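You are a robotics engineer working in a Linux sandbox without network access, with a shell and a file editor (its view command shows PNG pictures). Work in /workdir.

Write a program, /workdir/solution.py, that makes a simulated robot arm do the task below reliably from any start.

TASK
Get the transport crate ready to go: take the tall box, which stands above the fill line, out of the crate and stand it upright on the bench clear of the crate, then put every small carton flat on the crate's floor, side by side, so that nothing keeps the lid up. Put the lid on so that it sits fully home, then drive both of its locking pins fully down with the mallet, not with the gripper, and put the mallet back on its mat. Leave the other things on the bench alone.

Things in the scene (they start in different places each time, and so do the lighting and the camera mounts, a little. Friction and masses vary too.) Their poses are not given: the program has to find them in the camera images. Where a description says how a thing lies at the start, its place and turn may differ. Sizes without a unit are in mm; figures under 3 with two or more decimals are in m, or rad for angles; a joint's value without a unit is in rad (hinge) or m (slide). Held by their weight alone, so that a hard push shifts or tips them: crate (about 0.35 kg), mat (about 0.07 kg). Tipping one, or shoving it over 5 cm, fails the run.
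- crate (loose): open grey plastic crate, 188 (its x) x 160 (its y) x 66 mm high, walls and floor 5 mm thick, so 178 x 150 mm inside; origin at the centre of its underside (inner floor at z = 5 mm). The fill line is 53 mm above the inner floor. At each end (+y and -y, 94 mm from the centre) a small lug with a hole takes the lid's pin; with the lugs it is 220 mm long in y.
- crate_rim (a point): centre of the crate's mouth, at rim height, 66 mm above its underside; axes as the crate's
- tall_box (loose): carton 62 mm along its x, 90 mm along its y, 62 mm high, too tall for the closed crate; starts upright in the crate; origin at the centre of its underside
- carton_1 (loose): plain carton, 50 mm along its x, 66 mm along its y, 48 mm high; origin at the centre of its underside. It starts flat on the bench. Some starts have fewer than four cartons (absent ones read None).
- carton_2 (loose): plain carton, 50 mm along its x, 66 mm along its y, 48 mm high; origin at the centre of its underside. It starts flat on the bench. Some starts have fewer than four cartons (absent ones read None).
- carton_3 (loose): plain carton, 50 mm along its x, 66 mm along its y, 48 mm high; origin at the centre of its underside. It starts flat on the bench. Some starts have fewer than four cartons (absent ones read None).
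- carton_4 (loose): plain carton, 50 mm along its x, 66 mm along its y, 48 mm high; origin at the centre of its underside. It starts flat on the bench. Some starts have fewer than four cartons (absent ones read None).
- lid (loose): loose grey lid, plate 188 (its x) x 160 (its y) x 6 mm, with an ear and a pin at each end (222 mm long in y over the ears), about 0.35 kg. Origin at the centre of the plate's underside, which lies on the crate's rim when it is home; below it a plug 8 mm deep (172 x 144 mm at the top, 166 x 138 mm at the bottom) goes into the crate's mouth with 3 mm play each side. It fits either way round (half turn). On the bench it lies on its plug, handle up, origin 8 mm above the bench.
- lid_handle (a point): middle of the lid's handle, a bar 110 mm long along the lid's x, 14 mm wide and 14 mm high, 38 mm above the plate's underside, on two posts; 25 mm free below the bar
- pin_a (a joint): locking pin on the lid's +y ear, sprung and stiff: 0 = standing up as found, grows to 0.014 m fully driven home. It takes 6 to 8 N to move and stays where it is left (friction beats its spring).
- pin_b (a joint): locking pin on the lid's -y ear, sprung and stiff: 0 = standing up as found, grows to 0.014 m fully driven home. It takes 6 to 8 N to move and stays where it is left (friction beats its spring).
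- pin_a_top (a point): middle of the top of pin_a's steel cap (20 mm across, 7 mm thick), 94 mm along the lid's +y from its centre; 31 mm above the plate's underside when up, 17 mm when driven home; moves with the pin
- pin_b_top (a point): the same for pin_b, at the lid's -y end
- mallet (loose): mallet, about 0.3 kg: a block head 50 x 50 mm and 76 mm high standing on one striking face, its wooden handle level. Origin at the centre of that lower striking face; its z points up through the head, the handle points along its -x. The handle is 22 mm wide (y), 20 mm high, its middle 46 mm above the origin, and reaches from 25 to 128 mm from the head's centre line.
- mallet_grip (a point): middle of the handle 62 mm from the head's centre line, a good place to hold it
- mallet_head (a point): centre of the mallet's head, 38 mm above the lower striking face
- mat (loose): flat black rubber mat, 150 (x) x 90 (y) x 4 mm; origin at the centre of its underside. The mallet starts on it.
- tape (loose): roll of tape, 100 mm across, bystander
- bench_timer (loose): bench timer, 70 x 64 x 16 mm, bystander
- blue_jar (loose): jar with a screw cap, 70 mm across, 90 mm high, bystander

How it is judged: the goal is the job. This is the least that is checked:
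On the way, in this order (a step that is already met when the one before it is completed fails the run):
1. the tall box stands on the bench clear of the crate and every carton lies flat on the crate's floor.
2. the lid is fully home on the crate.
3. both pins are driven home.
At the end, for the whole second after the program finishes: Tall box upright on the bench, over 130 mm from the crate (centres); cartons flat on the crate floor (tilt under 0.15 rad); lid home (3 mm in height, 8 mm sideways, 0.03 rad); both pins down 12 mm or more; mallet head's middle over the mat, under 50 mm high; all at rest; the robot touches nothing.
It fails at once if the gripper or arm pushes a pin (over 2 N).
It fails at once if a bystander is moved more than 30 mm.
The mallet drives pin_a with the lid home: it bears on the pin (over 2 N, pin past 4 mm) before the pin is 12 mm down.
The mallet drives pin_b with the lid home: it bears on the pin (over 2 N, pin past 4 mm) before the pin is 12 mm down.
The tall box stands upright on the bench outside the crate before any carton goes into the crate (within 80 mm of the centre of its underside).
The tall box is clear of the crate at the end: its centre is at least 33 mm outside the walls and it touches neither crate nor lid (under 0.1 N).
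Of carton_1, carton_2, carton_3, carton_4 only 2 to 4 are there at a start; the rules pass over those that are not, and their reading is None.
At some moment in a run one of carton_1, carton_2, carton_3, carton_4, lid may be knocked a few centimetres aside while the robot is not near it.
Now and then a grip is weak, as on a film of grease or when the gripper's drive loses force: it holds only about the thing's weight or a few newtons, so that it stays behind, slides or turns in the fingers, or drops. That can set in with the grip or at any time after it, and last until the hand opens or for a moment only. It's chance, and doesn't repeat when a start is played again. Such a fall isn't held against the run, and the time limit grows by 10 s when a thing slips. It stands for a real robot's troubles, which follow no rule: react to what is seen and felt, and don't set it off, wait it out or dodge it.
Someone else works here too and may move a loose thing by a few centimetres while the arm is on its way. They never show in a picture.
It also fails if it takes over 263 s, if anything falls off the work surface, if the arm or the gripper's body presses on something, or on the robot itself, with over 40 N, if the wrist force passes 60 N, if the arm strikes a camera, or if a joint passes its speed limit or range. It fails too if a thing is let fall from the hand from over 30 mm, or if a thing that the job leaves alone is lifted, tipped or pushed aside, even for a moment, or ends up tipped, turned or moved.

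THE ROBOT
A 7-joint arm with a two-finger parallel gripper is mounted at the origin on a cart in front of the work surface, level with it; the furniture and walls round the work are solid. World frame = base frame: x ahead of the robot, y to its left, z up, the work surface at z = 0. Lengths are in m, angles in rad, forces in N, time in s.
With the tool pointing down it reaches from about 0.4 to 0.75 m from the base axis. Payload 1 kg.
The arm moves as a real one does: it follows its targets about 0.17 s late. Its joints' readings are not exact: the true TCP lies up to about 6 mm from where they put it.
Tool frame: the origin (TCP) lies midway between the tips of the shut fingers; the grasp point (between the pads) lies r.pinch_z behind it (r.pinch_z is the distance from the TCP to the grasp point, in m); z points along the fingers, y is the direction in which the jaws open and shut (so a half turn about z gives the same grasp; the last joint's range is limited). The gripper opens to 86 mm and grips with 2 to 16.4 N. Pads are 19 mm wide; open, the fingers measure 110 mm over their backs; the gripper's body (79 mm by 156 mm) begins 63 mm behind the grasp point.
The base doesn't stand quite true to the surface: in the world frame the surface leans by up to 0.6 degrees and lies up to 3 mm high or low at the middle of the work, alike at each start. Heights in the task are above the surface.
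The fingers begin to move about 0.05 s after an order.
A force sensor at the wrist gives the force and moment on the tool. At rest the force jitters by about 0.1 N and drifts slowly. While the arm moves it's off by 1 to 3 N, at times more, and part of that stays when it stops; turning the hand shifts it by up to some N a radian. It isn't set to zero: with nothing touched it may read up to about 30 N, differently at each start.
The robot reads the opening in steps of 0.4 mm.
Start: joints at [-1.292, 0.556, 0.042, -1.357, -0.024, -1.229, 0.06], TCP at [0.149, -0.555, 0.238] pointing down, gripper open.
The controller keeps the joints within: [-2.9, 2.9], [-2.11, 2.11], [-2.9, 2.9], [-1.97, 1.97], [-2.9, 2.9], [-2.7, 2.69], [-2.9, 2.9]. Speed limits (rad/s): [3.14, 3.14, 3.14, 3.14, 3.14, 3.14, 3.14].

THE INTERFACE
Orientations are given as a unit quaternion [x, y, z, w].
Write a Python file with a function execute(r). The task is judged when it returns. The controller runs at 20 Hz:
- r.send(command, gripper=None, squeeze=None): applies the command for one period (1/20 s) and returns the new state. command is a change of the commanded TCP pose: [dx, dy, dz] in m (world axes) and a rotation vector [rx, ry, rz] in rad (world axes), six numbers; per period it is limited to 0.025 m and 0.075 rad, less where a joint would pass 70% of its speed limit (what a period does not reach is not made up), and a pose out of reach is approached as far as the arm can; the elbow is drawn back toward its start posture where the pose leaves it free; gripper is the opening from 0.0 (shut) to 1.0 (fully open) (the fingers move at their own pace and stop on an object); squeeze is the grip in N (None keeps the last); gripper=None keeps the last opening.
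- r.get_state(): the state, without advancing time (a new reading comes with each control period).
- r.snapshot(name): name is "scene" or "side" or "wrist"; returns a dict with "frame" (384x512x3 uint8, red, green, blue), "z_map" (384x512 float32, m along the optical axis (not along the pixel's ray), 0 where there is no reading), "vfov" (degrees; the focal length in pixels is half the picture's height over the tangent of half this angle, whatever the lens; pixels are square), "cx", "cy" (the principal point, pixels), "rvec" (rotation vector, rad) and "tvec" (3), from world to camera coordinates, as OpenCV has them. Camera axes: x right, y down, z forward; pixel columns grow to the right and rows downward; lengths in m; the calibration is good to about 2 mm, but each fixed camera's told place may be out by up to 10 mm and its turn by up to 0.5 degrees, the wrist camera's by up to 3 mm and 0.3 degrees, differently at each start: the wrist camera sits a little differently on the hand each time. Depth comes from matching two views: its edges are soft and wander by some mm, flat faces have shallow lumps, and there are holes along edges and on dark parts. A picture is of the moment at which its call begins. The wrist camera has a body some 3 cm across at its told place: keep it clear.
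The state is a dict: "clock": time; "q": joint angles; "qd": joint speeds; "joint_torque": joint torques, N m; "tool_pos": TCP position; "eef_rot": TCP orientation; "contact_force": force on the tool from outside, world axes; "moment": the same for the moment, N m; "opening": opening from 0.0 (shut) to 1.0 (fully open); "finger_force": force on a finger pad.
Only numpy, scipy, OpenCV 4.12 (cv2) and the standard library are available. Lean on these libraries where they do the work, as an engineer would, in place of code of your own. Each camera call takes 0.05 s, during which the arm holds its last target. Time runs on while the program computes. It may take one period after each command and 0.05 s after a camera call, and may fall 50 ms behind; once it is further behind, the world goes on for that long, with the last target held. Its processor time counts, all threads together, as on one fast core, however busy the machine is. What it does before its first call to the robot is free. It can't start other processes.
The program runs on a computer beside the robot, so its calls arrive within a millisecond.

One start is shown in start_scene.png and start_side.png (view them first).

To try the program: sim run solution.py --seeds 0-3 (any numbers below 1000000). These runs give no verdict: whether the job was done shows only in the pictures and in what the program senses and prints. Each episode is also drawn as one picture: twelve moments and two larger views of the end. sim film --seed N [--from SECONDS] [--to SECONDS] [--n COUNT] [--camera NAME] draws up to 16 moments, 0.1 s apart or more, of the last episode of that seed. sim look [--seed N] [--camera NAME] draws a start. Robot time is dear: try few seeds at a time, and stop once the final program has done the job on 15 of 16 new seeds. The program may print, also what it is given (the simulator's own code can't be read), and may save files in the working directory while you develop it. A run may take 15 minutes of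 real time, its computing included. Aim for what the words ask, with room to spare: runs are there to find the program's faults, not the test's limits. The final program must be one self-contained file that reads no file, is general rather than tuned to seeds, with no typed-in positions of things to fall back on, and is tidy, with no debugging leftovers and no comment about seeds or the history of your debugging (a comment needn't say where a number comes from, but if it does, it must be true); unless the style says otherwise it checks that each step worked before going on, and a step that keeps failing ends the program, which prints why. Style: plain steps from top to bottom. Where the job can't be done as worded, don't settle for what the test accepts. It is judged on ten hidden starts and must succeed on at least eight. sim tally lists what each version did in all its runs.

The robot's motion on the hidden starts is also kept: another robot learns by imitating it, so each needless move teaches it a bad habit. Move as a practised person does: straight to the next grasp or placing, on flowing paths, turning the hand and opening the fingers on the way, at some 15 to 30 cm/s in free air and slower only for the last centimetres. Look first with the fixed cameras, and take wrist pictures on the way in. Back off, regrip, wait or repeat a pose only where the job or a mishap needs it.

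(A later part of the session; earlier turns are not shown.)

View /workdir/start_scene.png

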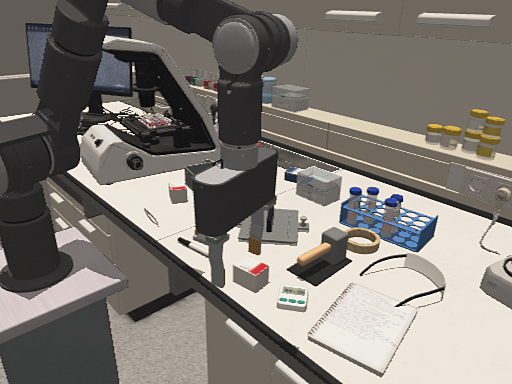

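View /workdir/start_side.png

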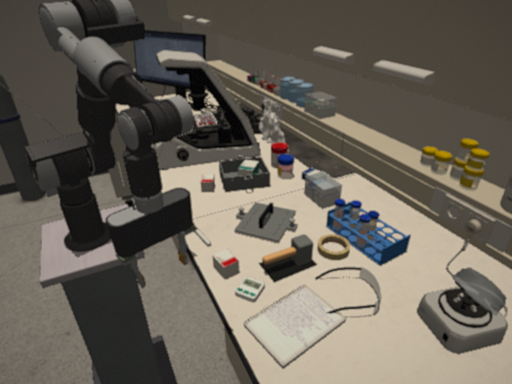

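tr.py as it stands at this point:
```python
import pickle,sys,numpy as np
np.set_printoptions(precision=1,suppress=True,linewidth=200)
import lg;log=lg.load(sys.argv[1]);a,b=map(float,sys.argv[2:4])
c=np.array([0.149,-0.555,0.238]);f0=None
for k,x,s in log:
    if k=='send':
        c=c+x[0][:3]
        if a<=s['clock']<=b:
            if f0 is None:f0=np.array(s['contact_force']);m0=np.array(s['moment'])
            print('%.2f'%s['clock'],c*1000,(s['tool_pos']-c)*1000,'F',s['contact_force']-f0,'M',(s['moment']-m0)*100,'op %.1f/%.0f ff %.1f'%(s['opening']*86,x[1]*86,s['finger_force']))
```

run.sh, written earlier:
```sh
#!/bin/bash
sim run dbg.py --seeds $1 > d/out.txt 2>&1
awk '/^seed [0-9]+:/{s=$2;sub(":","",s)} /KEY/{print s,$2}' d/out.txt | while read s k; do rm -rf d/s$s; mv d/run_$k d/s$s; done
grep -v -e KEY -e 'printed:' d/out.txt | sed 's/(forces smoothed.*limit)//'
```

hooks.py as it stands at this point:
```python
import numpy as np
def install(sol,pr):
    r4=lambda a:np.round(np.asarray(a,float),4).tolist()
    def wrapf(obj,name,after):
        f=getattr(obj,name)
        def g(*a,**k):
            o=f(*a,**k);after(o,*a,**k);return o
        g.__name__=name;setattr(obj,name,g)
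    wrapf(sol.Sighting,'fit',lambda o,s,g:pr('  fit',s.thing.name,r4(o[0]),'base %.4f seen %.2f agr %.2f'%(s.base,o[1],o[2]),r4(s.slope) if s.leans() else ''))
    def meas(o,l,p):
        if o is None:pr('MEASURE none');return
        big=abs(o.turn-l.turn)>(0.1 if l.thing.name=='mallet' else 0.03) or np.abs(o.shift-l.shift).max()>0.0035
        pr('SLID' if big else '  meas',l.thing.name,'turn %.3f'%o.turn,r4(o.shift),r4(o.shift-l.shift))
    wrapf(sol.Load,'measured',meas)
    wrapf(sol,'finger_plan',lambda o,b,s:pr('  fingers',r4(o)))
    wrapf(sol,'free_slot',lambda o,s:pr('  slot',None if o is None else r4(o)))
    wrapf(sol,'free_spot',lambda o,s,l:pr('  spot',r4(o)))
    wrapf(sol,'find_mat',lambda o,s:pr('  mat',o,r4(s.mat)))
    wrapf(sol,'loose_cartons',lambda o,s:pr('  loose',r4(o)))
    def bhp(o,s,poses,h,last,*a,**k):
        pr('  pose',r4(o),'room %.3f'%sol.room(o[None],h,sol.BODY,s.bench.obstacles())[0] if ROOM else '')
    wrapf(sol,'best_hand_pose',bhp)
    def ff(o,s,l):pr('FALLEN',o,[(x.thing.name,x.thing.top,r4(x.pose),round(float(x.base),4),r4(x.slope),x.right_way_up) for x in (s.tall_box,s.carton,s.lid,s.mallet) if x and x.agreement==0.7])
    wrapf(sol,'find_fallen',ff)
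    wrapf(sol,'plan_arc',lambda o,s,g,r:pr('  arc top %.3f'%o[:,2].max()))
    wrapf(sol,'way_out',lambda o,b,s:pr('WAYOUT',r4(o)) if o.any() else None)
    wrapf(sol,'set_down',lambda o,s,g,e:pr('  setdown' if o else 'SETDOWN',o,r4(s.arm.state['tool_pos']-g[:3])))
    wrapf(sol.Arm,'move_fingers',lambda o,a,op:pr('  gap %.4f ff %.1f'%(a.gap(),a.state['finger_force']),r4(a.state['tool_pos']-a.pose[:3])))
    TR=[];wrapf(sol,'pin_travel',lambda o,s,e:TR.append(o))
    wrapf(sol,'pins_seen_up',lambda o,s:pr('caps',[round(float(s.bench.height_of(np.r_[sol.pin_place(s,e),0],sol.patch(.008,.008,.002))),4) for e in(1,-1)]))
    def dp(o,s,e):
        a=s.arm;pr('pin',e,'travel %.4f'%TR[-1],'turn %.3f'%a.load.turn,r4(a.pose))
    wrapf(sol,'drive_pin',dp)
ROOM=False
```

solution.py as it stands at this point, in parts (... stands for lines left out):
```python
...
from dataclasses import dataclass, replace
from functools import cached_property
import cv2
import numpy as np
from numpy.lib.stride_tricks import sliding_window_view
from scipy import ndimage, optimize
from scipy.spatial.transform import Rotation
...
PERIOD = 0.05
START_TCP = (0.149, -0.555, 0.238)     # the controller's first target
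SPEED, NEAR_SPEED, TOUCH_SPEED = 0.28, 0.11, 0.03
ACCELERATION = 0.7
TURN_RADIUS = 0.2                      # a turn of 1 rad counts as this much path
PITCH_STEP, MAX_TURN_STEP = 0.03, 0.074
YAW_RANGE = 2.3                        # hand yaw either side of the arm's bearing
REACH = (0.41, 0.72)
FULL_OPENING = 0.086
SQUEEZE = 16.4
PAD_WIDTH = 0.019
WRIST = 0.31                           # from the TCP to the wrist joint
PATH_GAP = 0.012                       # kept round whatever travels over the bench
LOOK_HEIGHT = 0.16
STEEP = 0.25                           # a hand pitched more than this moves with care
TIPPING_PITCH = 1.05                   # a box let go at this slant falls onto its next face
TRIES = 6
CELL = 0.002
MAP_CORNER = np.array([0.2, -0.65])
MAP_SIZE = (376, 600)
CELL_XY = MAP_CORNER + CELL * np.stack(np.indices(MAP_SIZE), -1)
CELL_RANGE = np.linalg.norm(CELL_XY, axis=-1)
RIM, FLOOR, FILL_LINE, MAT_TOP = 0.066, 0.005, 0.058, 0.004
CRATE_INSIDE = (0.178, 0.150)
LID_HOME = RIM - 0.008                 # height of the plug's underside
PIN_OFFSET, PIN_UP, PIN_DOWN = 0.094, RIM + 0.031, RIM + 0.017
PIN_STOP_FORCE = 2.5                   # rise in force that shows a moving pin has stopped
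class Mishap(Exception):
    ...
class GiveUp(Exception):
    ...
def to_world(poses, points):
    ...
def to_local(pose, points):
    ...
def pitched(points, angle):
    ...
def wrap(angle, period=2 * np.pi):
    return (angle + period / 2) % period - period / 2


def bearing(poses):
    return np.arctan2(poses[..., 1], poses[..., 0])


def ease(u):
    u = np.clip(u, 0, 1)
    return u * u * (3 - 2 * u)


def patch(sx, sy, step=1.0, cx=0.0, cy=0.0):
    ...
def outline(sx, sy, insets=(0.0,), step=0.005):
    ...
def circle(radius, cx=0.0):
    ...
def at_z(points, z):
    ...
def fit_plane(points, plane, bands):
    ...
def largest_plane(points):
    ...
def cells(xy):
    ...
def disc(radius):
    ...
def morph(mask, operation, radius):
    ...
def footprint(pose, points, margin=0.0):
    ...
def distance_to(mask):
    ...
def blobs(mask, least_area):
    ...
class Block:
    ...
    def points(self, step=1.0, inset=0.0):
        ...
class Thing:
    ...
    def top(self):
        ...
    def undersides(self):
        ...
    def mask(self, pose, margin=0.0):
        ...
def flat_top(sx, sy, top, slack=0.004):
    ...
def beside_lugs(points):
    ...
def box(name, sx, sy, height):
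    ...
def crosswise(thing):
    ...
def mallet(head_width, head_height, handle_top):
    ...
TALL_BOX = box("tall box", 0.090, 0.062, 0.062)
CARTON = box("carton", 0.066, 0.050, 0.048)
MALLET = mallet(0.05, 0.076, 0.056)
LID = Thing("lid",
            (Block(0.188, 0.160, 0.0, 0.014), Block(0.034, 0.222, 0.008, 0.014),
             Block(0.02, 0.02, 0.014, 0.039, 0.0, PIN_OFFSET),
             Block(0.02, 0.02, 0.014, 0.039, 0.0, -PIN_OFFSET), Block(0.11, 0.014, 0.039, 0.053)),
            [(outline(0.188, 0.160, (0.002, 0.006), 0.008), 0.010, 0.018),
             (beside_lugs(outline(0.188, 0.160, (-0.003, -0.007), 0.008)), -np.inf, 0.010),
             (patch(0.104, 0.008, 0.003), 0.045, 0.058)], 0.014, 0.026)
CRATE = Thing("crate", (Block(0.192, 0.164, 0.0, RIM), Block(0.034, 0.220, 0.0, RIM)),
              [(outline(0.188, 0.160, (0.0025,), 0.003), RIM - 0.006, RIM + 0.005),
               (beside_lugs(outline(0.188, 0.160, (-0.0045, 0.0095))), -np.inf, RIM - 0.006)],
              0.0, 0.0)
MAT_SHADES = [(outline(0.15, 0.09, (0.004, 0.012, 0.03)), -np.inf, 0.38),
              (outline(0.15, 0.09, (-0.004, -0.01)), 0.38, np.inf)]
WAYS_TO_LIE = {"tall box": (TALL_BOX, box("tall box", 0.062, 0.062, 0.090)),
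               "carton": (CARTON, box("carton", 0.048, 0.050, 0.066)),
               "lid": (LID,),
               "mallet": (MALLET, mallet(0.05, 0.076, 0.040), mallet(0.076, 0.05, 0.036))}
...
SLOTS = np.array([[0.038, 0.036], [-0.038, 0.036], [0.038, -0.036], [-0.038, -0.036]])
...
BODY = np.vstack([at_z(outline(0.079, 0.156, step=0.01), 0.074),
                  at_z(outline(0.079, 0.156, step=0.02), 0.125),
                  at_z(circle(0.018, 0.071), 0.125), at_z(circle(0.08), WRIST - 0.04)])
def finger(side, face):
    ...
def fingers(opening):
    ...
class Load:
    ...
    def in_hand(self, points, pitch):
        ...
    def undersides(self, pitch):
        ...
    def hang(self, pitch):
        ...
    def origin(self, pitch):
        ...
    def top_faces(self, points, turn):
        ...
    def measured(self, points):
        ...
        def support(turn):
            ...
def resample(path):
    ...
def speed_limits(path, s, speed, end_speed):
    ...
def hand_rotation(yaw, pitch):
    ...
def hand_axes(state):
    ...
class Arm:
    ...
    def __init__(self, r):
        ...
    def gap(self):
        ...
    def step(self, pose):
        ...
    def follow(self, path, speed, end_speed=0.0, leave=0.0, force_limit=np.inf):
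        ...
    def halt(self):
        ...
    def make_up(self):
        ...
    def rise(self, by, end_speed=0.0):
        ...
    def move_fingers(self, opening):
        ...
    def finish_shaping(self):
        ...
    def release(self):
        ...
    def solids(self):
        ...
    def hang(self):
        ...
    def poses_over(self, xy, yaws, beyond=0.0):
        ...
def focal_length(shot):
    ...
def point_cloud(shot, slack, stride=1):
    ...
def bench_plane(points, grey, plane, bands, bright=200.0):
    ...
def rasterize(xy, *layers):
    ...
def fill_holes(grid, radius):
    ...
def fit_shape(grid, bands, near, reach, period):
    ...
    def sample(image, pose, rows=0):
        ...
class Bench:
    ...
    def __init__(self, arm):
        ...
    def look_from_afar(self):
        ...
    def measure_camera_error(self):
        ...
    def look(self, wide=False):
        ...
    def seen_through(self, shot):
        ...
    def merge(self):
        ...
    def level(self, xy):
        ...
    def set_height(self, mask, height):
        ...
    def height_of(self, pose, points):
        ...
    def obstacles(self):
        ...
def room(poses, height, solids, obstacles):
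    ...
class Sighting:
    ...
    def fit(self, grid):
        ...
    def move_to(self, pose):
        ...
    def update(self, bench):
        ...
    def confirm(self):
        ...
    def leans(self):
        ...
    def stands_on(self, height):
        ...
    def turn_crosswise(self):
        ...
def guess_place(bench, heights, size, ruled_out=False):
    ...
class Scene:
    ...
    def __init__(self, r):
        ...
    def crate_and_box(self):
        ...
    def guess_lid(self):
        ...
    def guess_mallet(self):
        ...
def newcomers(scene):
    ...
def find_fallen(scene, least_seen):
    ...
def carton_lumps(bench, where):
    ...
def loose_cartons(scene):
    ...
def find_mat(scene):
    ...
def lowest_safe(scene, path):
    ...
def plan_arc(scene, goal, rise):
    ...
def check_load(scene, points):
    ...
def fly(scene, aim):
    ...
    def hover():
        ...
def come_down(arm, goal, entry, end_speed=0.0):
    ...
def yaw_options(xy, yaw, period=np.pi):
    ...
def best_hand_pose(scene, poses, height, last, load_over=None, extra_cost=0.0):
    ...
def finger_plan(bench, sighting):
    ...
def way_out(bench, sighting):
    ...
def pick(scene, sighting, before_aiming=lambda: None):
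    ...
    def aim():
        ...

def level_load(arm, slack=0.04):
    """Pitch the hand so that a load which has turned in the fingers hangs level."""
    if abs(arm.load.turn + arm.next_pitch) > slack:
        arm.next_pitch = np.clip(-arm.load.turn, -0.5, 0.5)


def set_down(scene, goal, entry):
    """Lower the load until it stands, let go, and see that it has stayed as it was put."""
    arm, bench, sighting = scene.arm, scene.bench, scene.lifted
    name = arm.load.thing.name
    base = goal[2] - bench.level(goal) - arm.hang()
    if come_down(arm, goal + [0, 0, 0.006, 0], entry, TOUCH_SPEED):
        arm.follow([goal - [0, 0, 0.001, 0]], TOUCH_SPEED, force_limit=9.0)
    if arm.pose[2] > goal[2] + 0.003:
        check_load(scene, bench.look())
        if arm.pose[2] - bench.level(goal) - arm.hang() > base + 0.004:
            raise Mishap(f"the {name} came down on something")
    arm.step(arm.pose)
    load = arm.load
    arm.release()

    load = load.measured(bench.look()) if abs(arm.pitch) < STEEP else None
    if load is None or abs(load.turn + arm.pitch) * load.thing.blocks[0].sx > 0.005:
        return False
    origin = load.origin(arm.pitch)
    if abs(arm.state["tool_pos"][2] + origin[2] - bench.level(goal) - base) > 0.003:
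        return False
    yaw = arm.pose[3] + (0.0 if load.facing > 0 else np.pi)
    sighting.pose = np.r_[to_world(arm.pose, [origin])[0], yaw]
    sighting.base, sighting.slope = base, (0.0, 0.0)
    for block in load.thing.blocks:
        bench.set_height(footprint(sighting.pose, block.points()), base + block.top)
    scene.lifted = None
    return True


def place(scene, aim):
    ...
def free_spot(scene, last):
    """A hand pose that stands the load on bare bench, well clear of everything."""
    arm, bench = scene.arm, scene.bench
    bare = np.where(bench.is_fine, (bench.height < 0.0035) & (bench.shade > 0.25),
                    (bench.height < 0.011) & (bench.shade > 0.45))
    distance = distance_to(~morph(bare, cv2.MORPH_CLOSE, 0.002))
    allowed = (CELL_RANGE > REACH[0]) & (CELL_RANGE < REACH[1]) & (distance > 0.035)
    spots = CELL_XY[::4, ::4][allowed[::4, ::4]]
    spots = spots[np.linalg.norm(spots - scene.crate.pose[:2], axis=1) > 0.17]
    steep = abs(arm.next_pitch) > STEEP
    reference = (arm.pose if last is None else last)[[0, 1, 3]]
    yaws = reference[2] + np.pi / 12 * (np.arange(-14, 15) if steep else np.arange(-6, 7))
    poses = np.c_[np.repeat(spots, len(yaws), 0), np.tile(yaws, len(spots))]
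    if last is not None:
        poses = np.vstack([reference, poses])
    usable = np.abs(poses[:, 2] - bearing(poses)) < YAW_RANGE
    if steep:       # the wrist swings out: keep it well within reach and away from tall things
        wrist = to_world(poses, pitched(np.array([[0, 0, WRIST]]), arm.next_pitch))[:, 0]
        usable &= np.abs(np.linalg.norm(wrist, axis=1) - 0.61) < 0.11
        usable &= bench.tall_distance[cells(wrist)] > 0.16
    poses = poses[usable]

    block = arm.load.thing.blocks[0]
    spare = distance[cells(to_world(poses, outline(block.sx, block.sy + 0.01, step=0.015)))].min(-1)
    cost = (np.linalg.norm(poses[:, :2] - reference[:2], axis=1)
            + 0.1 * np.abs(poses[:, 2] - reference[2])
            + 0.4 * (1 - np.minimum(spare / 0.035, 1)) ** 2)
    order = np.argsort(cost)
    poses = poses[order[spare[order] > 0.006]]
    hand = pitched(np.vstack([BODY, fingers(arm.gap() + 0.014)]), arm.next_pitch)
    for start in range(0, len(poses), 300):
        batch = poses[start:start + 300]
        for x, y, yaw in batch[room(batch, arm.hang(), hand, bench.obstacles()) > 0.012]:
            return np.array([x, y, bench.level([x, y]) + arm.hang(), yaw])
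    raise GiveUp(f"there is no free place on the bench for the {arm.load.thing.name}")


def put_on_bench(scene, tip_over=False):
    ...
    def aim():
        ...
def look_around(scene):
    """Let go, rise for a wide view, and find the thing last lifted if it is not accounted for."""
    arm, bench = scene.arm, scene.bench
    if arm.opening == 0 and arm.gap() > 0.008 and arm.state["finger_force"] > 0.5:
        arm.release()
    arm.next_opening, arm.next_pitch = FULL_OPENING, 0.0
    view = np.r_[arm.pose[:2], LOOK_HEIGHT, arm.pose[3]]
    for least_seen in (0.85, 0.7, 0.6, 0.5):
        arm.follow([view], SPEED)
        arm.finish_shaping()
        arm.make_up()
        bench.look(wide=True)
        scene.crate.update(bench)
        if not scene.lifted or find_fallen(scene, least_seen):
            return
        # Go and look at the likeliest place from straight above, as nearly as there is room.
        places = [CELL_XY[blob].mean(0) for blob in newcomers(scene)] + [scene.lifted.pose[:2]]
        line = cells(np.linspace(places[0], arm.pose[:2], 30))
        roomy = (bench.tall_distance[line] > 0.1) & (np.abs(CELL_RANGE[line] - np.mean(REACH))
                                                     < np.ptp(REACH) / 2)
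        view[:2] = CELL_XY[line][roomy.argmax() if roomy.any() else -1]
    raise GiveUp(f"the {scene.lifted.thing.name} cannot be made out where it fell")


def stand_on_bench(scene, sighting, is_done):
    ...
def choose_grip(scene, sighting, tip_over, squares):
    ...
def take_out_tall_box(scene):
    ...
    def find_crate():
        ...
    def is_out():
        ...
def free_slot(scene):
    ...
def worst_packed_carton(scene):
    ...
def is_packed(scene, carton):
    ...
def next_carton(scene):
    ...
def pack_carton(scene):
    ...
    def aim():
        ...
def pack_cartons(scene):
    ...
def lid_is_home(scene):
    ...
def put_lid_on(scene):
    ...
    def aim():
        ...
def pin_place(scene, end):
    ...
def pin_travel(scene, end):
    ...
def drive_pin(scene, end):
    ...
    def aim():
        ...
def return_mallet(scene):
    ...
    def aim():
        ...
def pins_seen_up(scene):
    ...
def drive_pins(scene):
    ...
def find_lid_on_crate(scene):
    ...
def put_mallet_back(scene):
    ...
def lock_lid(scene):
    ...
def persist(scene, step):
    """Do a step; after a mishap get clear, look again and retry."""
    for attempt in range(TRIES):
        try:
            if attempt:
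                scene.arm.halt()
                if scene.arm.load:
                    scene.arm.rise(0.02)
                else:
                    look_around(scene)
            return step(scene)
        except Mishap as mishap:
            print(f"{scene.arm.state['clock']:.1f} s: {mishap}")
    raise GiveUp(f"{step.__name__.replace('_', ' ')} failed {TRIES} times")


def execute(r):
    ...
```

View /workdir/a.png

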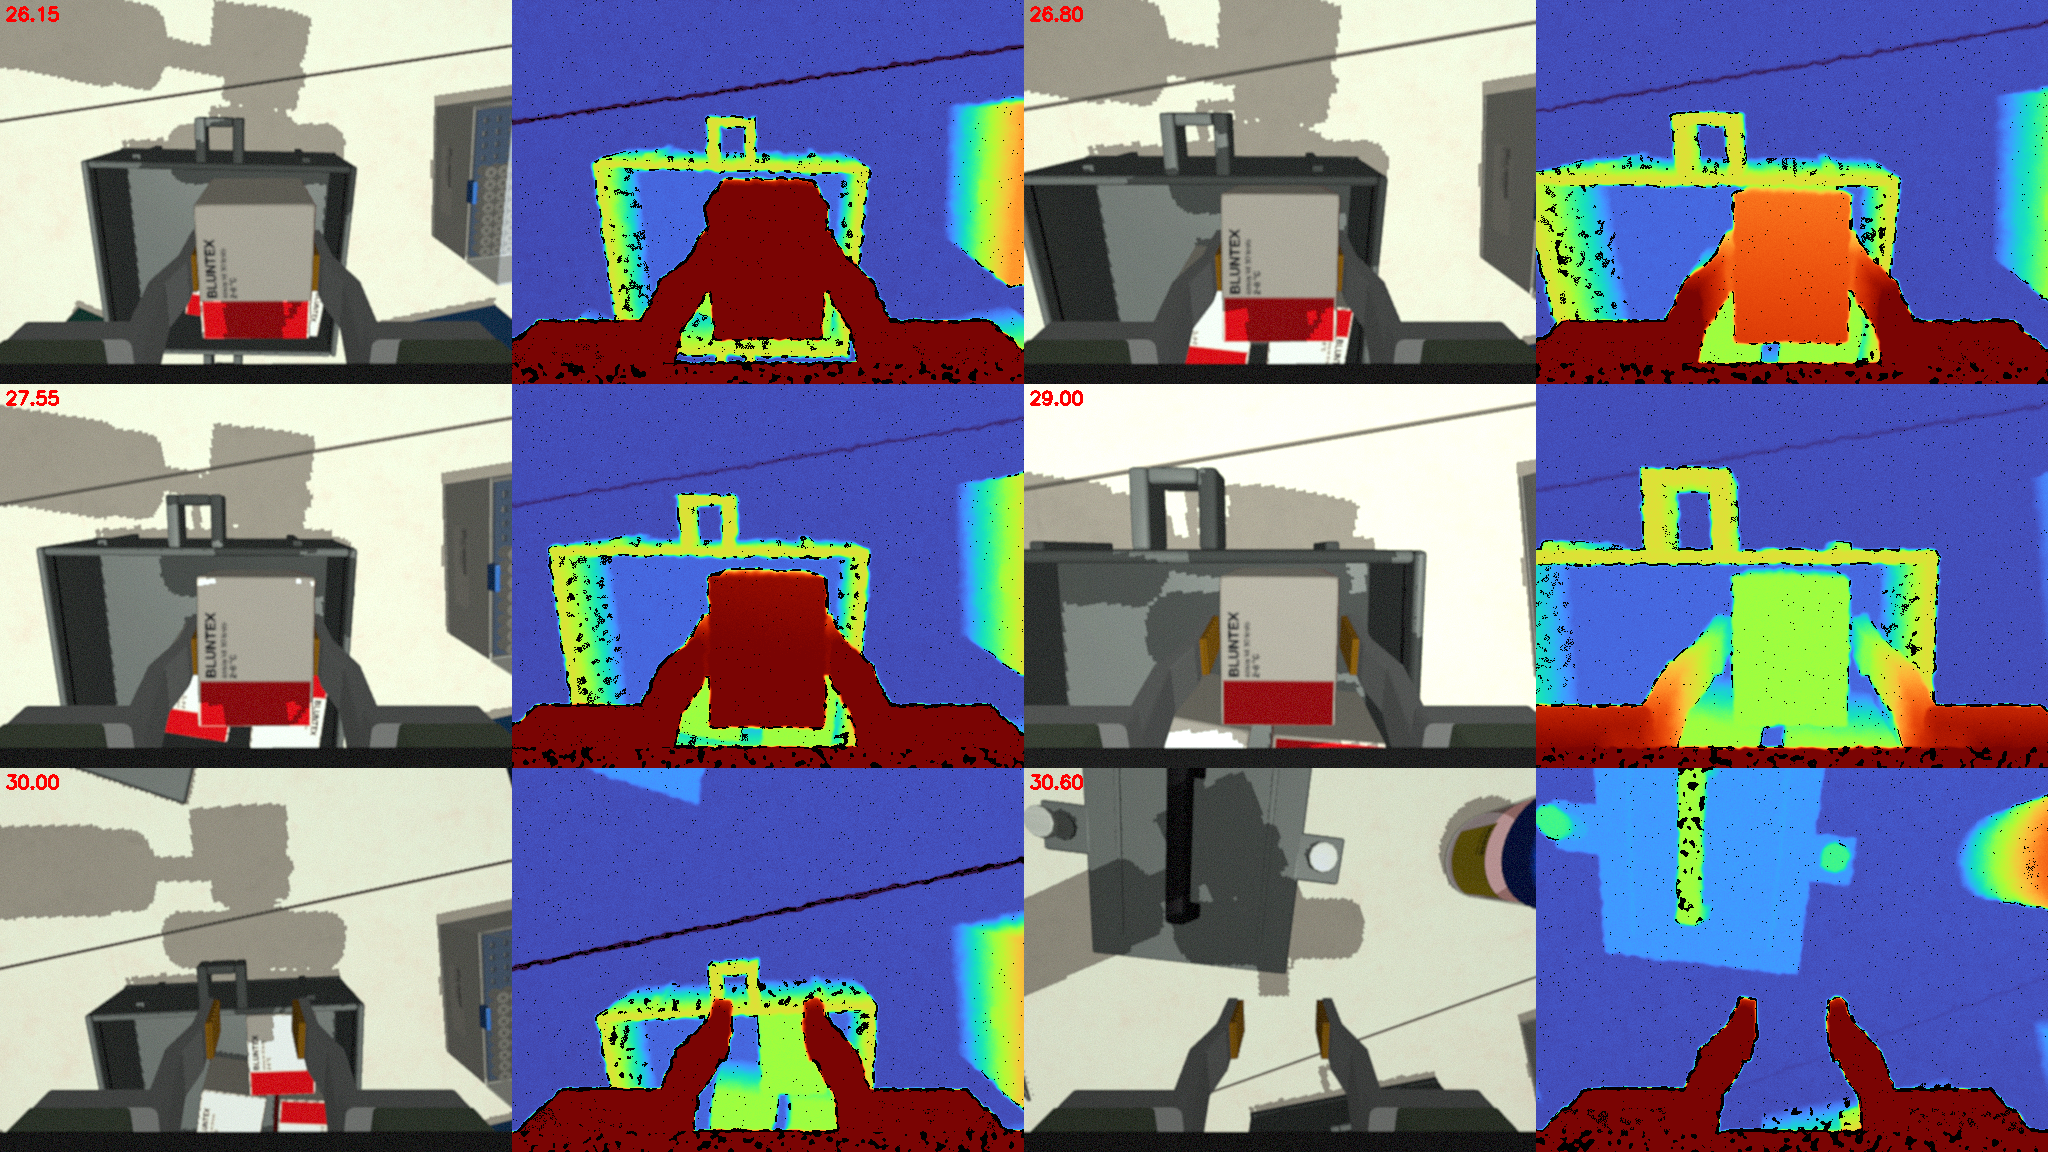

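```bash
cd /workdir && cat ed.py && python3 - <<'E'
s=open('solution.py').read()
s=s.replace('''def set_down(scene, goal, entry):
''','''def look_past_load(scene):
    """Rise and draw back until the wrist camera sees the place that the load was hiding."""
    arm = scene.arm
    yaws = yaw_options(arm.pose[:2], arm.pose[3], np.pi / 6)
    back = arm.load.undersides(0.0)[:, 0].max() + 0.06
    poses = np.c_[arm.pose[:2] - back * np.c_[np.cos(yaws), np.sin(yaws)], yaws]
    view = best_hand_pose(scene, poses, LOOK_HEIGHT, None, extra_cost=10 * ~in_reach(poses))
    arm.follow(plan_arc(scene, view, 0.02), SPEED)
    arm.make_up()
    check_load(scene, scene.bench.look(wide=True))


def set_down(scene, goal, entry):
''')
s=s.replace('''            raise Mishap(f"the {name} came down on something")''','''            look_past_load(scene)
            raise Mishap(f"the {name} came down on something")''')
s=s.replace('''def ease(u):''','''def in_reach(places):
    return np.abs(np.linalg.norm(places[..., :2], axis=-1) - np.mean(REACH)) < np.ptp(REACH) / 2


def ease(u):''')
s=s.replace('''    allowed = (CELL_RANGE > REACH[0]) & (CELL_RANGE < REACH[1]) & (distance > 0.035)
''','''    allowed = in_reach(CELL_XY) & (distance > 0.035)
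''')
s=s.replace('''        roomy = (bench.tall_distance[line] > 0.1) & (np.abs(CELL_RANGE[line] - np.mean(REACH))
                                                     < np.ptp(REACH) / 2)
''','''        roomy = (bench.tall_distance[line] > 0.1) & in_reach(CELL_XY[line])
''')
open('solution.py','w').write(s)

h=open('hooks.py').read()
h=h.replace("ROOM=False","""    import os,json
    if os.path.exists('/workdir/knock.json'):
        N,dx,dy,da=json.load(open('/workdir/knock.json'));K={'n':0}
        po=sol.Arm.poses_over
        def poses_over(a,xy,yaws,beyond=0.0):
            if a.load.thing is sol.CARTON and K['n']==N-1:
                c=K['s'].crate.pose;l=sol.to_local(c,xy)[0];K['nom']=np.r_[xy,c[2]+np.pi/2]
                xy=sol.to_world(c,[l-np.sign(l)*[dx,dy]])[0];yaws=yaws+da
            return po(a,xy,yaws,beyond)
        sol.Arm.poses_over=poses_over
        def pl(o,s,aim):
            K['n']+=1
            if K['n']==N:K['act']=s.carton.pose.copy()
        wrapf(sol,'place',pl)
        def pk(o,s,*a):
            K['s']=s
            if 'act' in K:
                s.bench.set_height(sol.CARTON.mask(K.pop('act'),0.004),sol.FLOOR);s.bench.set_height(sol.CARTON.mask(K['nom']),0.053);pr('HIDDEN')
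        wrapf(sol,'pick',pk)
ROOM=False""")
open('hooks.py','w').write(h)
E
echo '[2,0.005,0.022,0.15]' > knock.json; ./run.sh 8,12
```

```text
import re
def sub(name,new,cls=False,path='solution.py'):
    """replace def/class `name` by new text"""
    s=open(path).read()
    ind='    ' if cls else ''
    m=re.search(r'^%s(def|class) %s\b.*?(?=^\n*(?:%s)\S|\Z)'%(ind,name,'    |' if cls else ''),s,re.S|re.M) if False else None
    lines=s.split('\n');i=[k for k,l in enumerate(lines) if re.match(r'%s(def|class) %s\b'%(ind,name),l)]
    assert len(i)==1,(name,i);i=i[0];j=i+1
    while j<len(lines) and (not lines[j].strip() or len(lines[j])-len(lines[j].lstrip())>len(ind)):j+=1
    while not lines[j-1].strip():j-=1
    lines[i:j]=new.strip('\n').split('\n') if new else []
    open(path,'w').write('\n'.join(lines))
def rep(a,b,path='solution.py'):
    s=open(path).read();assert s.count(a)==1,(s.count(a),a);open(path,'w').write(s.replace(a,b))
seed 8: ran (63.51 s, 0.16 s of it while the program computed)
  peaks : {'wrist_N': 11.9, 'joint_speed': 0.38}; upsets: ['carton_1 was moved 16 mm at 9.7 s', 'carton_4 knocked at 15.1 s']
    23.45 HIDDEN
    54.31 pin 1 travel 0.0149 turn 0.052 [0.5533, 0.2316, 0.1147, 0.8252]
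    56.91 pin -1 travel 0.0150 turn 0.073 [0.5786, 0.0439, 0.1125, 0.8252]
    62.06 caps [0.0834, 0.0834]
    62.06 Done: tall box out, cartons in, lid home, pins driven, mallet on its mat.
seed 12: ran (70.27 s, 0.17 s of it while the program computed)
  peaks : {'wrist_N': 25.39, 'joint_speed': 0.4}; upsets: ['carton_3 knocked at 20.6 s']
    23.70 HIDDEN
    28.65 28.6 s: the carton came down on something
    62.55 pin 1 travel 0.0143 turn 0.021 [0.5836, -0.1038, 0.1135, 0.0304]
    65.10 pin -1 travel 0.0144 turn 0.044 [0.5519, -0.2893, 0.112, 0.0304]
    68.75 caps [0.0837, 0.0838]
    68.75 Done: tall box out, cartons in, lid home, pins driven, mallet on its mat.
seed 8 drawn, picture: /workdir/pics/film_45_8.png
seed 12 drawn, picture: /workdir/pics/film_45_12.png
2 run
```

```bash
cd /workdir && grep -E "slot|setdown|fingers|loose|spot|s:|gap" d/s12/log.txt | awk '$1>22 && $1<52' | uniq -f1; echo; grep -E "slot|setdown|fingers|loose|spot|s:" d/s8/log.txt | awk '$1>17 && $1<45' | uniq -f1;  python3 tr.py 12 26.5 29; sim film --seed 12 --from 26 --to 52 --n 16 --camera wrist
```

```text
22.30   fingers [0.074, 0.0, 0.012]
23.40   gap 0.0502 ff 16.4 [0.0, -0.0004, 0.001]
23.70   slot [0.038, 0.038]
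28.65 28.6 s: the carton came down on something
29.15   slot None
29.15   spot [0.704, -0.058, 0.0182, 1.4022]
29.95   spot [0.704, -0.058, 0.0184, 1.4022]
30.40   spot [0.704, -0.058, 0.0188, 1.4022]
31.65   gap 0.0635 ff 0.0 [0.0001, 0.0016, 0.0008]
31.65   setdown True [0.0001, 0.0016, -0.0002]
31.65   loose [[0.704, -0.058]]
31.65   slot None
31.65   fingers [0.064, 0.005, 0.0]
31.65   fingers [0.084, 0.0, 0.009]
35.05   gap 0.0664 ff 16.4 [-0.0001, -0.0008, 0.0014]
35.35   spot [0.56, -0.026, 0.0198, -0.4801]
36.20   spot [0.56, -0.026, 0.0199, -0.4801]
36.70   spot [0.56, -0.026, 0.02, -0.4801]
37.90   gap 0.0798 ff 0.0 [0.0, -0.0004, 0.0008]
37.90   setdown True [0.0, -0.0004, -0.0002]
37.90   loose [[0.705, -0.059], [0.56, -0.026]]
37.90   slot [-0.038, -0.036]
37.90   fingers [0.074, 0.0, 0.012]
40.80   gap 0.0502 ff 16.4 [-0.0019, -0.0002, 0.0004]
41.10   slot [-0.038, -0.036]
43.90   gap 0.0635 ff 0.0 [-0.0014, -0.0001, 0.0002]
43.90   setdown True [-0.0014, -0.0001, -0.0008]
43.90   loose [[0.7044, -0.0579]]
43.90   slot [0.038, 0.038]
43.90   fingers [0.074, 0.0, 0.012]
46.60   gap 0.0502 ff 16.4 [0.0003, -0.0007, 0.0015]
46.90   slot [0.038, 0.038]
49.45   gap 0.0635 ff 0.0 [0.0001, -0.0005, 0.0009]
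49.45   setdown True [0.0001, -0.0005, -0.0001]
49.45   loose []
49.45   fingers [0.038, 0.0, 0.012]

17.45   slot [-0.038, -0.036]
20.05   setdown True [0.0003, -0.0004, 0.0]
20.05   loose [[0.446, -0.2382], [0.4105, -0.1181]]
20.05   slot [0.038, 0.036]
20.05   fingers [0.074, 0.0, 0.0084]
21.55   fingers [0.074, 0.0, 0.012]
23.45   slot [0.038, 0.036]
23.45   slot [0.038, 0.038]
25.50   slot [0.038, 0.036]
26.95   setdown True [-0.0001, -0.0006, -0.0008]
26.95   loose [[0.4502, -0.209]]
26.95   slot None
26.95   fingers [0.062, -0.001, 0.004]
27.65   fingers [0.062, -0.001, 0.005]
28.15   fingers [0.062, -0.001, 0.004]
29.45   slot [-0.038, -0.036]
31.60   setdown True [0.0002, -0.0004, 0.0]
31.60   loose [[0.4502, -0.209]]
31.60   slot [-0.038, 0.038]
31.60   fingers [0.069, 0.0025, 0.006]
33.20   fingers [0.067, 0.0035, 0.004]
35.00   slot [-0.038, 0.038]
38.55   setdown True [-0.0, 0.001, -0.0001]
38.55   loose []
38.55   fingers [0.038, 0.0, 0.012]
26.50 [ 643.1 -164.2   62.4] [ 1.8  0.  19.6] F [0. 0. 0.] M [0. 0. 0.] op 50.2/0 ff 16.4
26.55 [ 643.1 -164.2   56.9] [ 1.1 -0.1 18.7] F [ 0.2 -0.4 -0.4] M [-0.   0.9  0.2] op 50.2/0 ff 16.4
26.60 [ 643.1 -164.2   51.4] [ 1.5 -0.  20.5] F [-2.   2.7 16. ] M [44.8 81.7 -5.2] op 50.2/0 ff 16.4
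26.65 [ 643.1 -164.2   66.4] [1.7 0.1 5.4] F [-4.4  4.4 24.4] M [ 75.8 124.3  -8.7] op 50.2/0 ff 16.5
26.70 [ 643.1 -164.2   71.9] [ 2.4  0.2 -0.7] F [-4.2  5.1 27.7] M [ 79.3 130.3  -7.9] op 50.2/0 ff 16.5
26.80 [ 643.1 -164.2   73.7] [ 2.4  0.  -2.3] F [-3.2  3.7 19.8] M [ 65.  101.2  -7.4] op 50.2/0 ff 16.5
26.85 [ 643.1 -164.2   77.2] [ 2.2 -0.1 -5.6] F [-2.1  2.7 14.7] M [47.2 67.9 -4.4] op 50.2/0 ff 16.4
26.90 [ 643.1 -164.2   82.4] [  1.9  -0.1 -10.8] F [-1.   1.4  8.7] M [25.5 30.3 -0.9] op 50.2/0 ff 16.4
26.95 [ 643.1 -164.2   89.4] [  1.4  -0.  -17.6] F [0.3 0.5 2.1] M [  2.4 -15.1   1.5] op 50.2/0 ff 16.3
27.00 [ 643.1 -164.2   98.2] [ -0.9   0.3 -25.4] F [ 1.2  0.  -1.1] M [-1.7 -3.3 -0.4] op 50.2/0 ff 16.3
27.05 [ 643.1 -164.4  108.7] [ -3.8   1.1 -32.3] F [ 0.4  0.  -0.7] M [1.1 7.3 1.6] op 50.2/0 ff 16.3
27.10 [ 643.  -165.2  120.9] [ -4.4   1.6 -37.4] F [ 0.9  0.8 -1.8] M [-3.2 -2.4  1.5] op 50.2/0 ff 16.3
27.15 [ 642.7 -166.8  133.5] [ -4.2   3.1 -40.2] F [ 0.1 -0.  -0.1] M [-0.9  4.4  0.4] op 50.2/0 ff 16.3
27.20 [ 642.3 -169.1  144.1] [ -2.7   4.6 -39.5] F [-0.6  0.1  0.2] M [-0.8 -4.2  2.1] op 50.2/0 ff 16.3
27.25 [ 641.8 -172.2  153.9] [ -1.7   6.8 -37.7] F [ 0.   0.3 -1.1] M [ 2.4 -2.   2.3] op 50.2/0 ff 16.3
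27.30 [ 641.1 -176.3  162.6] [ -0.8   9.4 -35.2] F [ 0.8 -0.3  0.5] M [ 0.3 -2.2 -0.2] op 50.2/0 ff 16.3
27.35 [ 640.2 -181.3  169.8] [ -0.1  12.1 -32. ] F [ 1.   1.4 -0.7] M [ 1.2 -1.3  0.7] op 50.2/0 ff 16.3
27.40 [ 639.3 -186.9  175.1] [  0.5  14.6 -27.6] F [ 1.   0.4 -0.1] M [ 2.1 -1.   0.9] op 50.2/0 ff 16.3
27.45 [ 638.2 -193.3  179.1] [  1.1  16.9 -23.1] F [-0.1  0.7  0.5] M [ 1.7 -1.4  1.5] op 50.2/0 ff 16.3
27.50 [ 636.8 -201.4  181.7] [  1.8  20.2 -18.5] F [0.  1.  0.4] M [-0.1 -1.1 -0.2] op 50.2/0 ff 16.3
27.55 [ 635.3 -210.1  182.5] [  2.4  23.4 -13.6] F [ 0.1  0.3 -0.1] M [ 1.8  0.5 -0. ] op 50.2/0 ff 16.3
27.60 [ 633.5 -220.7  182.2] [ 3.4 27.4 -8.7] F [-1.1  1.  -0.1] M [ 2.3 -1.5  0.4] op 50.2/0 ff 16.3
27.65 [ 631.7 -231.4  180.9] [ 4.4 30.3 -4.2] F [-0.5  0.8 -0.7] M [ 3.7 -1.7 -0.3] op 50.2/0 ff 16.3
27.70 [ 630.2 -240.1  178.7] [ 4.6 29.7  0. ] F [-0.7  1.1 -0.7] M [ 0.9 -3.   0.5] op 50.2/0 ff 16.3
27.75 [ 629.1 -246.6  175.7] [ 3.7 26.1  4.4] F [-0.4  0.6 -0.4] M [-0.  -0.6  0.7] op 50.2/0 ff 16.3
27.80 [ 628.3 -251.3  171.8] [ 2.7 20.4  9.9] F [-1.2 -0.   0.7] M [-3.   4.1 -0.7] op 50.2/0 ff 16.3
27.85 [ 627.8 -254.1  167.5] [ 2.1 13.8 14.8] F [-0.1 -0.5  0.8] M [-10.4  -2.7  -0.4] op 50.2/0 ff 16.3
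27.90 [ 627.7 -255.2  163.8] [ 0.6  8.5 15.9] F [-1.5 -1.5  1. ] M [-6.8  5.   0.2] op 50.2/0 ff 16.3
27.95 [ 627.6 -255.3  162.6] [-0.4  4.7 12.3] F [-1.4 -1.   0. ] M [-5.1  5.8 -0.1] op 50.2/0 ff 16.3
28.00 [ 627.6 -255.5  161.3] [0.3 2.6 9.3] F [-0.  -0.6 -0.6] M [-4.8  0.7  0.3] op 50.2/0 ff 16.3
28.05 [ 627.6 -255.6  160.6] [1.2 1.5 7.5] F [-0.1 -0.4 -0.6] M [-1.2  1.6  0.9] op 50.2/0 ff 16.3
28.10 [ 627.6 -255.6  160.6] [2.  1.  5.9] F [ 0.1 -0.2  0.1] M [-0.6 -2.1  0.2] op 50.2/0 ff 16.3
28.15 [ 627.6 -255.6  160.6] [1.8 1.  4.4] F [ 0.3  0.3 -0.3] M [-0.1 -0.1  0.9] op 50.2/0 ff 16.3
28.20 [ 627.6 -255.6  160.6] [1.4 0.9 3. ] F [ 0.1  0.2 -0.2] M [0.9 0.2 0.7] op 50.2/0 ff 16.3
28.25 [ 627.6 -255.6  160.6] [1.1 0.8 2.1] F [ 0.  0. -0.] M [-0.1  1.2 -0.4] op 50.2/0 ff 16.3
28.30 [ 627.6 -255.6  160.6] [0.9 0.5 1.8] F [ 0.1 -0.   0.2] M [-0.5  0.5  0.6] op 50.2/0 ff 16.3
28.35 [ 627.6 -255.6  160.6] [0.8 0.3 1.4] F [ 0.2 -0.1  0.3] M [ 0.2  0.1 -0.2] op 50.2/0 ff 16.3
28.40 [ 627.6 -255.6  160.6] [0.6 0.2 0.8] F [ 0.4  0.1 -0.1] M [-0.7  0.8  0.8] op 50.2/0 ff 16.3
28.45 [ 627.6 -255.6  160.6] [0.3 0.3 0.3] F [0.1 0.1 0.3] M [-0.   0.8  0.3] op 50.2/0 ff 16.3
28.50 [ 627.6 -255.6  160.6] [ 0.1  0.1 -0.1] F [ 0.   0.1 -0.1] M [-1.3  1.3  0.1] op 50.2/0 ff 16.3
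28.55 [ 627.6 -255.6  160.6] [ 0.   0.  -0.5] F [ 0.1 -0.1  0.2] M [-1.4  0.2 -0. ] op 50.2/0 ff 16.3
28.60 [ 627.6 -255.6  160.6] [-0.1 -0.1 -0.8] F [ 0.6  0.2 -0. ] M [-1.4  1.4  0.5] op 50.2/0 ff 16.3
28.65 [ 627.6 -255.6  160.6] [-0.3 -0.1 -1.2] F [ 0.4  0.3 -0. ] M [-0.2  1.8  0.2] op 50.2/0 ff 16.3
28.75 [ 627.6 -255.6  159.4] [-0.4 -0.2 -0.6] F [0.3 0.2 0. ] M [-0.7  0.8  0.2] op 50.2/0 ff 16.3
28.80 [ 627.6 -255.6  161.1] [-0.5 -0.2 -2.6] F [ 0.5 -0.   0.3] M [-1.4  0.4  0.6] op 50.2/0 ff 16.3
28.85 [ 627.6 -255.6  164.6] [-0.6 -0.2 -6.4] F [0.1 0.1 0.2] M [ 0.6  1.9 -0. ] op 50.2/0 ff 16.3
28.90 [ 627.6 -255.6  169.9] [ -0.4  -0.2 -11.7] F [ 0.4  0.2 -0.2] M [-1.6 -0.4 -0.4] op 50.2/0 ff 16.3
28.95 [ 627.6 -255.6  174.8] [ -1.    0.2 -15.4] F [ 0.4 -0.  -0.8] M [-1.1 -3.6  0.3] op 50.2/0 ff 16.3
29.00 [ 627.6 -255.6  177.2] [ -2.9   0.8 -15.2] F [-0.3 -0.  -0.5] M [2.3 5.6 0.9] op 50.2/0 ff 16.3
picture: /workdir/pics/part_4_12.png
```

View /workdir/pics/part_4_12.png

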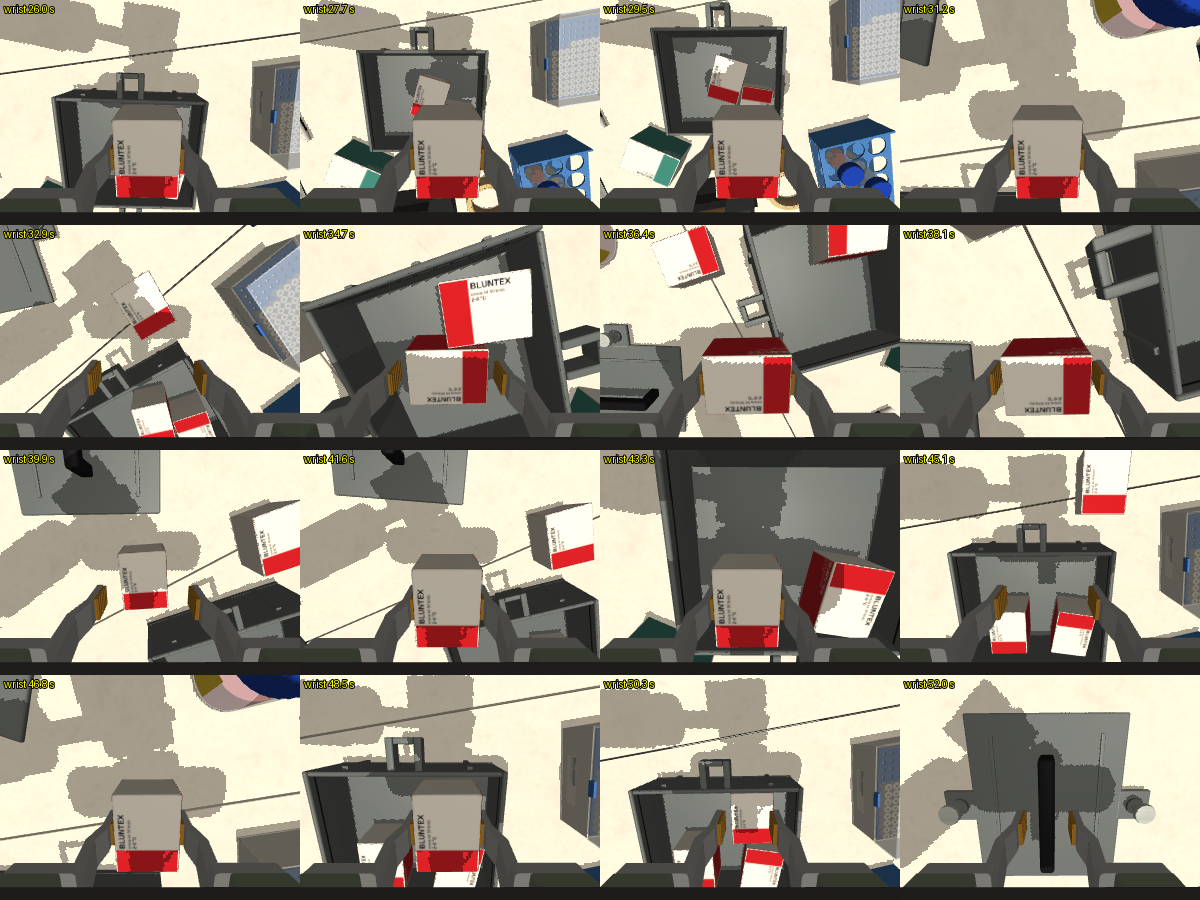

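```bash
cd /workdir && rm knock.json && python3 - <<'E'
from ed import rep
rep('''                    scene.arm.rise(0.02)
''','''                    scene.arm.rise(np.clip(LOOK_HEIGHT - scene.arm.pose[2], 0.0, 0.02))
''')
h=open('hooks.py').read()
h=h.replace("ROOM=False","""    if os.path.exists('/workdir/lidoff.json'):
        ox,oy=json.load(open('/workdir/lidoff.json'));J={};sd=sol.set_down
        def set_down(s,g,e):
            if s.arm.load.thing is sol.LID and not J:
                J[1]=1;a=s.arm;h=g+[ox,oy,0.009,0];sol.come_down(a,h,e+0.009);a.make_up();a.release()
                s.lid.pose=np.r_[g[:2],g[3]];s.lid.base=sol.LID_HOME;s.lifted=None
                for b in sol.LID.blocks:s.bench.set_height(sol.footprint(s.lid.pose,b.points()),sol.LID_HOME+b.top)
                pr('UNSEATED');return True
            return sd(s,g,e)
        sol.set_down=set_down
ROOM=False""")
open('hooks.py','w').write(h)
E
echo '[0.012,0.008]' > lidoff.json; ./run.sh 11; grep -E "lid|FALLEN|s:" d/s11/log.txt | awk '$1>26'
```

```text
seed 11: ran (68.59 s, 0.29 s of it while the program computed)
  peaks : {'wrist_N': 13.0, 'joint_speed': 0.29}; upsets: ['lid knocked at 32.8 s']
    22.85 SLID lid turn -0.011 [0.0, 0.0, -0.0323] [0.0, 0.0, -0.0063]
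    23.50 23.5 s: the grip on the lid did not hold
    25.10 FALLEN False []
    25.30 FALLEN True [('lid', 0.053, [0.5776, -0.2049, 0.6297], 0.0001, [0.0, 0.0], True)]
    31.46 UNSEATED
    39.06 39.1 s: the lid is not lying as it was last seen
    44.71 FALLEN False [('lid', 0.053, [0.5964, 0.1489, -0.244], 0.058, [0.0, 0.0], True)]
    47.36 FALLEN True [('lid', 0.053, [0.6443, 0.1639, -0.2308], 0.0662, [0.0, 0.0], True)]
    59.73 pin 1 travel 0.0149 turn 0.047 [0.5903, 0.2216, 0.1144, 0.5803]
    62.33 pin -1 travel 0.0152 turn 0.064 [0.5458, 0.0381, 0.1125, 0.5803]
    67.12 caps [0.0831, 0.0831]
    67.12 Done: tall box out, cartons in, lid home, pins driven, mallet on its mat.
seed 11 drawn, picture: /workdir/pics/film_46_11.png
1 run
27.21   meas lid turn -0.003 [0.0, 0.0, -0.0275] [0.0, 0.0, -0.0015]
28.11   meas lid turn -0.005 [0.0, 0.0, -0.0275] [0.0, 0.0, -0.0]
28.76   meas lid turn -0.005 [0.0, 0.0, -0.0275] [0.0, 0.0, 0.0]
29.41   meas lid turn -0.006 [0.0, 0.0, -0.0275] [0.0, 0.0, 0.0]
30.06   meas lid turn -0.006 [0.0, 0.0, -0.0275] [0.0, 0.0, -0.0]
31.46   fit lid [0.5964, 0.1489, -0.244] base 0.0580 seen 1.00 agr 0.96 
35.66   fit lid [0.6011, 0.1492, -0.2148] base 0.0580 seen 0.89 agr 0.42 
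36.56   fit lid [0.6011, 0.1492, -0.2148] base 0.0580 seen 0.89 agr 0.42 
37.21   fit lid [0.6011, 0.1492, -0.2148] base 0.0580 seen 0.89 agr 0.42 
37.86   fit lid [0.6218, 0.1645, 0.8905] base 0.0580 seen 0.58 agr 0.31 
38.41   fit lid [0.6206, 0.1748, 0.2438] base 0.0580 seen 0.74 agr 0.29 
39.06   fit lid [0.5934, 0.1729, -1.8077] base 0.0580 seen 0.61 agr 0.27 
39.06 39.1 s: the lid is not lying as it was last seen
44.56   fit lid [0.5527, 0.109, -0.7791] base 0.0580 seen 0.91 agr 0.30 
44.71 FALLEN False [('lid', 0.053, [0.5964, 0.1489, -0.244], 0.058, [0.0, 0.0], True)]
47.36   fit lid [0.5351, 0.1952, 1.2914] base 0.0412 seen 0.81 agr 0.38 
47.36   fit lid [0.6443, 0.1639, -0.2308] base 0.0662 seen 0.99 agr 0.91 
47.36   fit lid [0.7017, 0.1267, 0.9391] base 0.0272 seen 0.88 agr 0.53 
47.36   fit lid [0.6903, 0.3892, 1.3975] base 0.0441 seen 0.32 agr 0.49 [-0.0613, 0.067]
47.36   fit lid [0.6536, 0.3908, -0.1684] base 0.0691 seen 0.37 agr 0.85 [-0.0613, 0.067]
47.36   fit lid [0.7018, 0.3207, -0.2456] base 0.0301 seen 0.39 agr 0.60 [-0.0613, 0.067]
47.36   fit lid [0.633, 0.097, -0.1218] base 0.0233 seen 0.99 agr 0.51 
47.36   fit lid [0.5933, -0.0706, 1.0487] base 0.0483 seen 1.00 agr 0.42 
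47.36   fit lid [0.6541, -0.0365, 0.1323] base 0.0093 seen 1.00 agr 0.62 
47.36 FALLEN True [('lid', 0.053, [0.6443, 0.1639, -0.2308], 0.0662, [0.0, 0.0], True)]
47.36   fit lid [0.6443, 0.1639, -0.2306] base 0.0662 seen 0.99 agr 0.91 
47.36   fit lid [0.6443, 0.1639, -0.2307] base 0.0662 seen 0.99 agr 0.91 
48.17   fit lid [0.6438, 0.1643, -0.235] base 0.0662 seen 0.99 agr 0.94 
49.42   meas lid turn 0.004 [0.0, 0.0, -0.028] [0.0, 0.0, -0.002]
50.02   meas lid turn 0.001 [0.0, 0.0, -0.0279] [0.0, 0.0, 0.0]
50.98   meas lid turn -0.000 [0.0, 0.0, -0.029] [0.0, 0.0, -0.0011]
55.27   fit lid [0.5948, 0.1477, -0.2374] base 0.0580 seen 0.99 agr 0.97 
56.17   fit lid [0.5948, 0.1477, -0.2371] base 0.0580 seen 0.99 agr 0.97 
56.83   fit lid [0.5948, 0.1477, -0.2371] base 0.0580 seen 0.99 agr 0.97 
57.48   fit lid [0.595, 0.1473, -0.2351] base 0.0580 seen 0.98 agr 0.96 
57.98   fit lid [0.5952, 0.1472, -0.2359] base 0.0580 seen 0.99 agr 0.95 
58.48   fit lid [0.5953, 0.1476, -0.2325] base 0.0580 seen 0.97 agr 0.95 
59.73   fit lid [0.5953, 0.1479, -0.233] base 0.0580 seen 0.98 agr 0.95 
60.62   fit lid [0.5953, 0.1478, -0.2323] base 0.0580 seen 0.98 agr 0.95 
61.12   fit lid [0.5955, 0.1479, -0.2326] base 0.0580 seen 0.98 agr 0.96 
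67.12   fit lid [0.5953, 0.1479, -0.2331] base 0.0580 seen 0.99 agr 0.96 
67.12 Done: tall box out, cartons in, lid home, pins driven, mallet on its mat.
```

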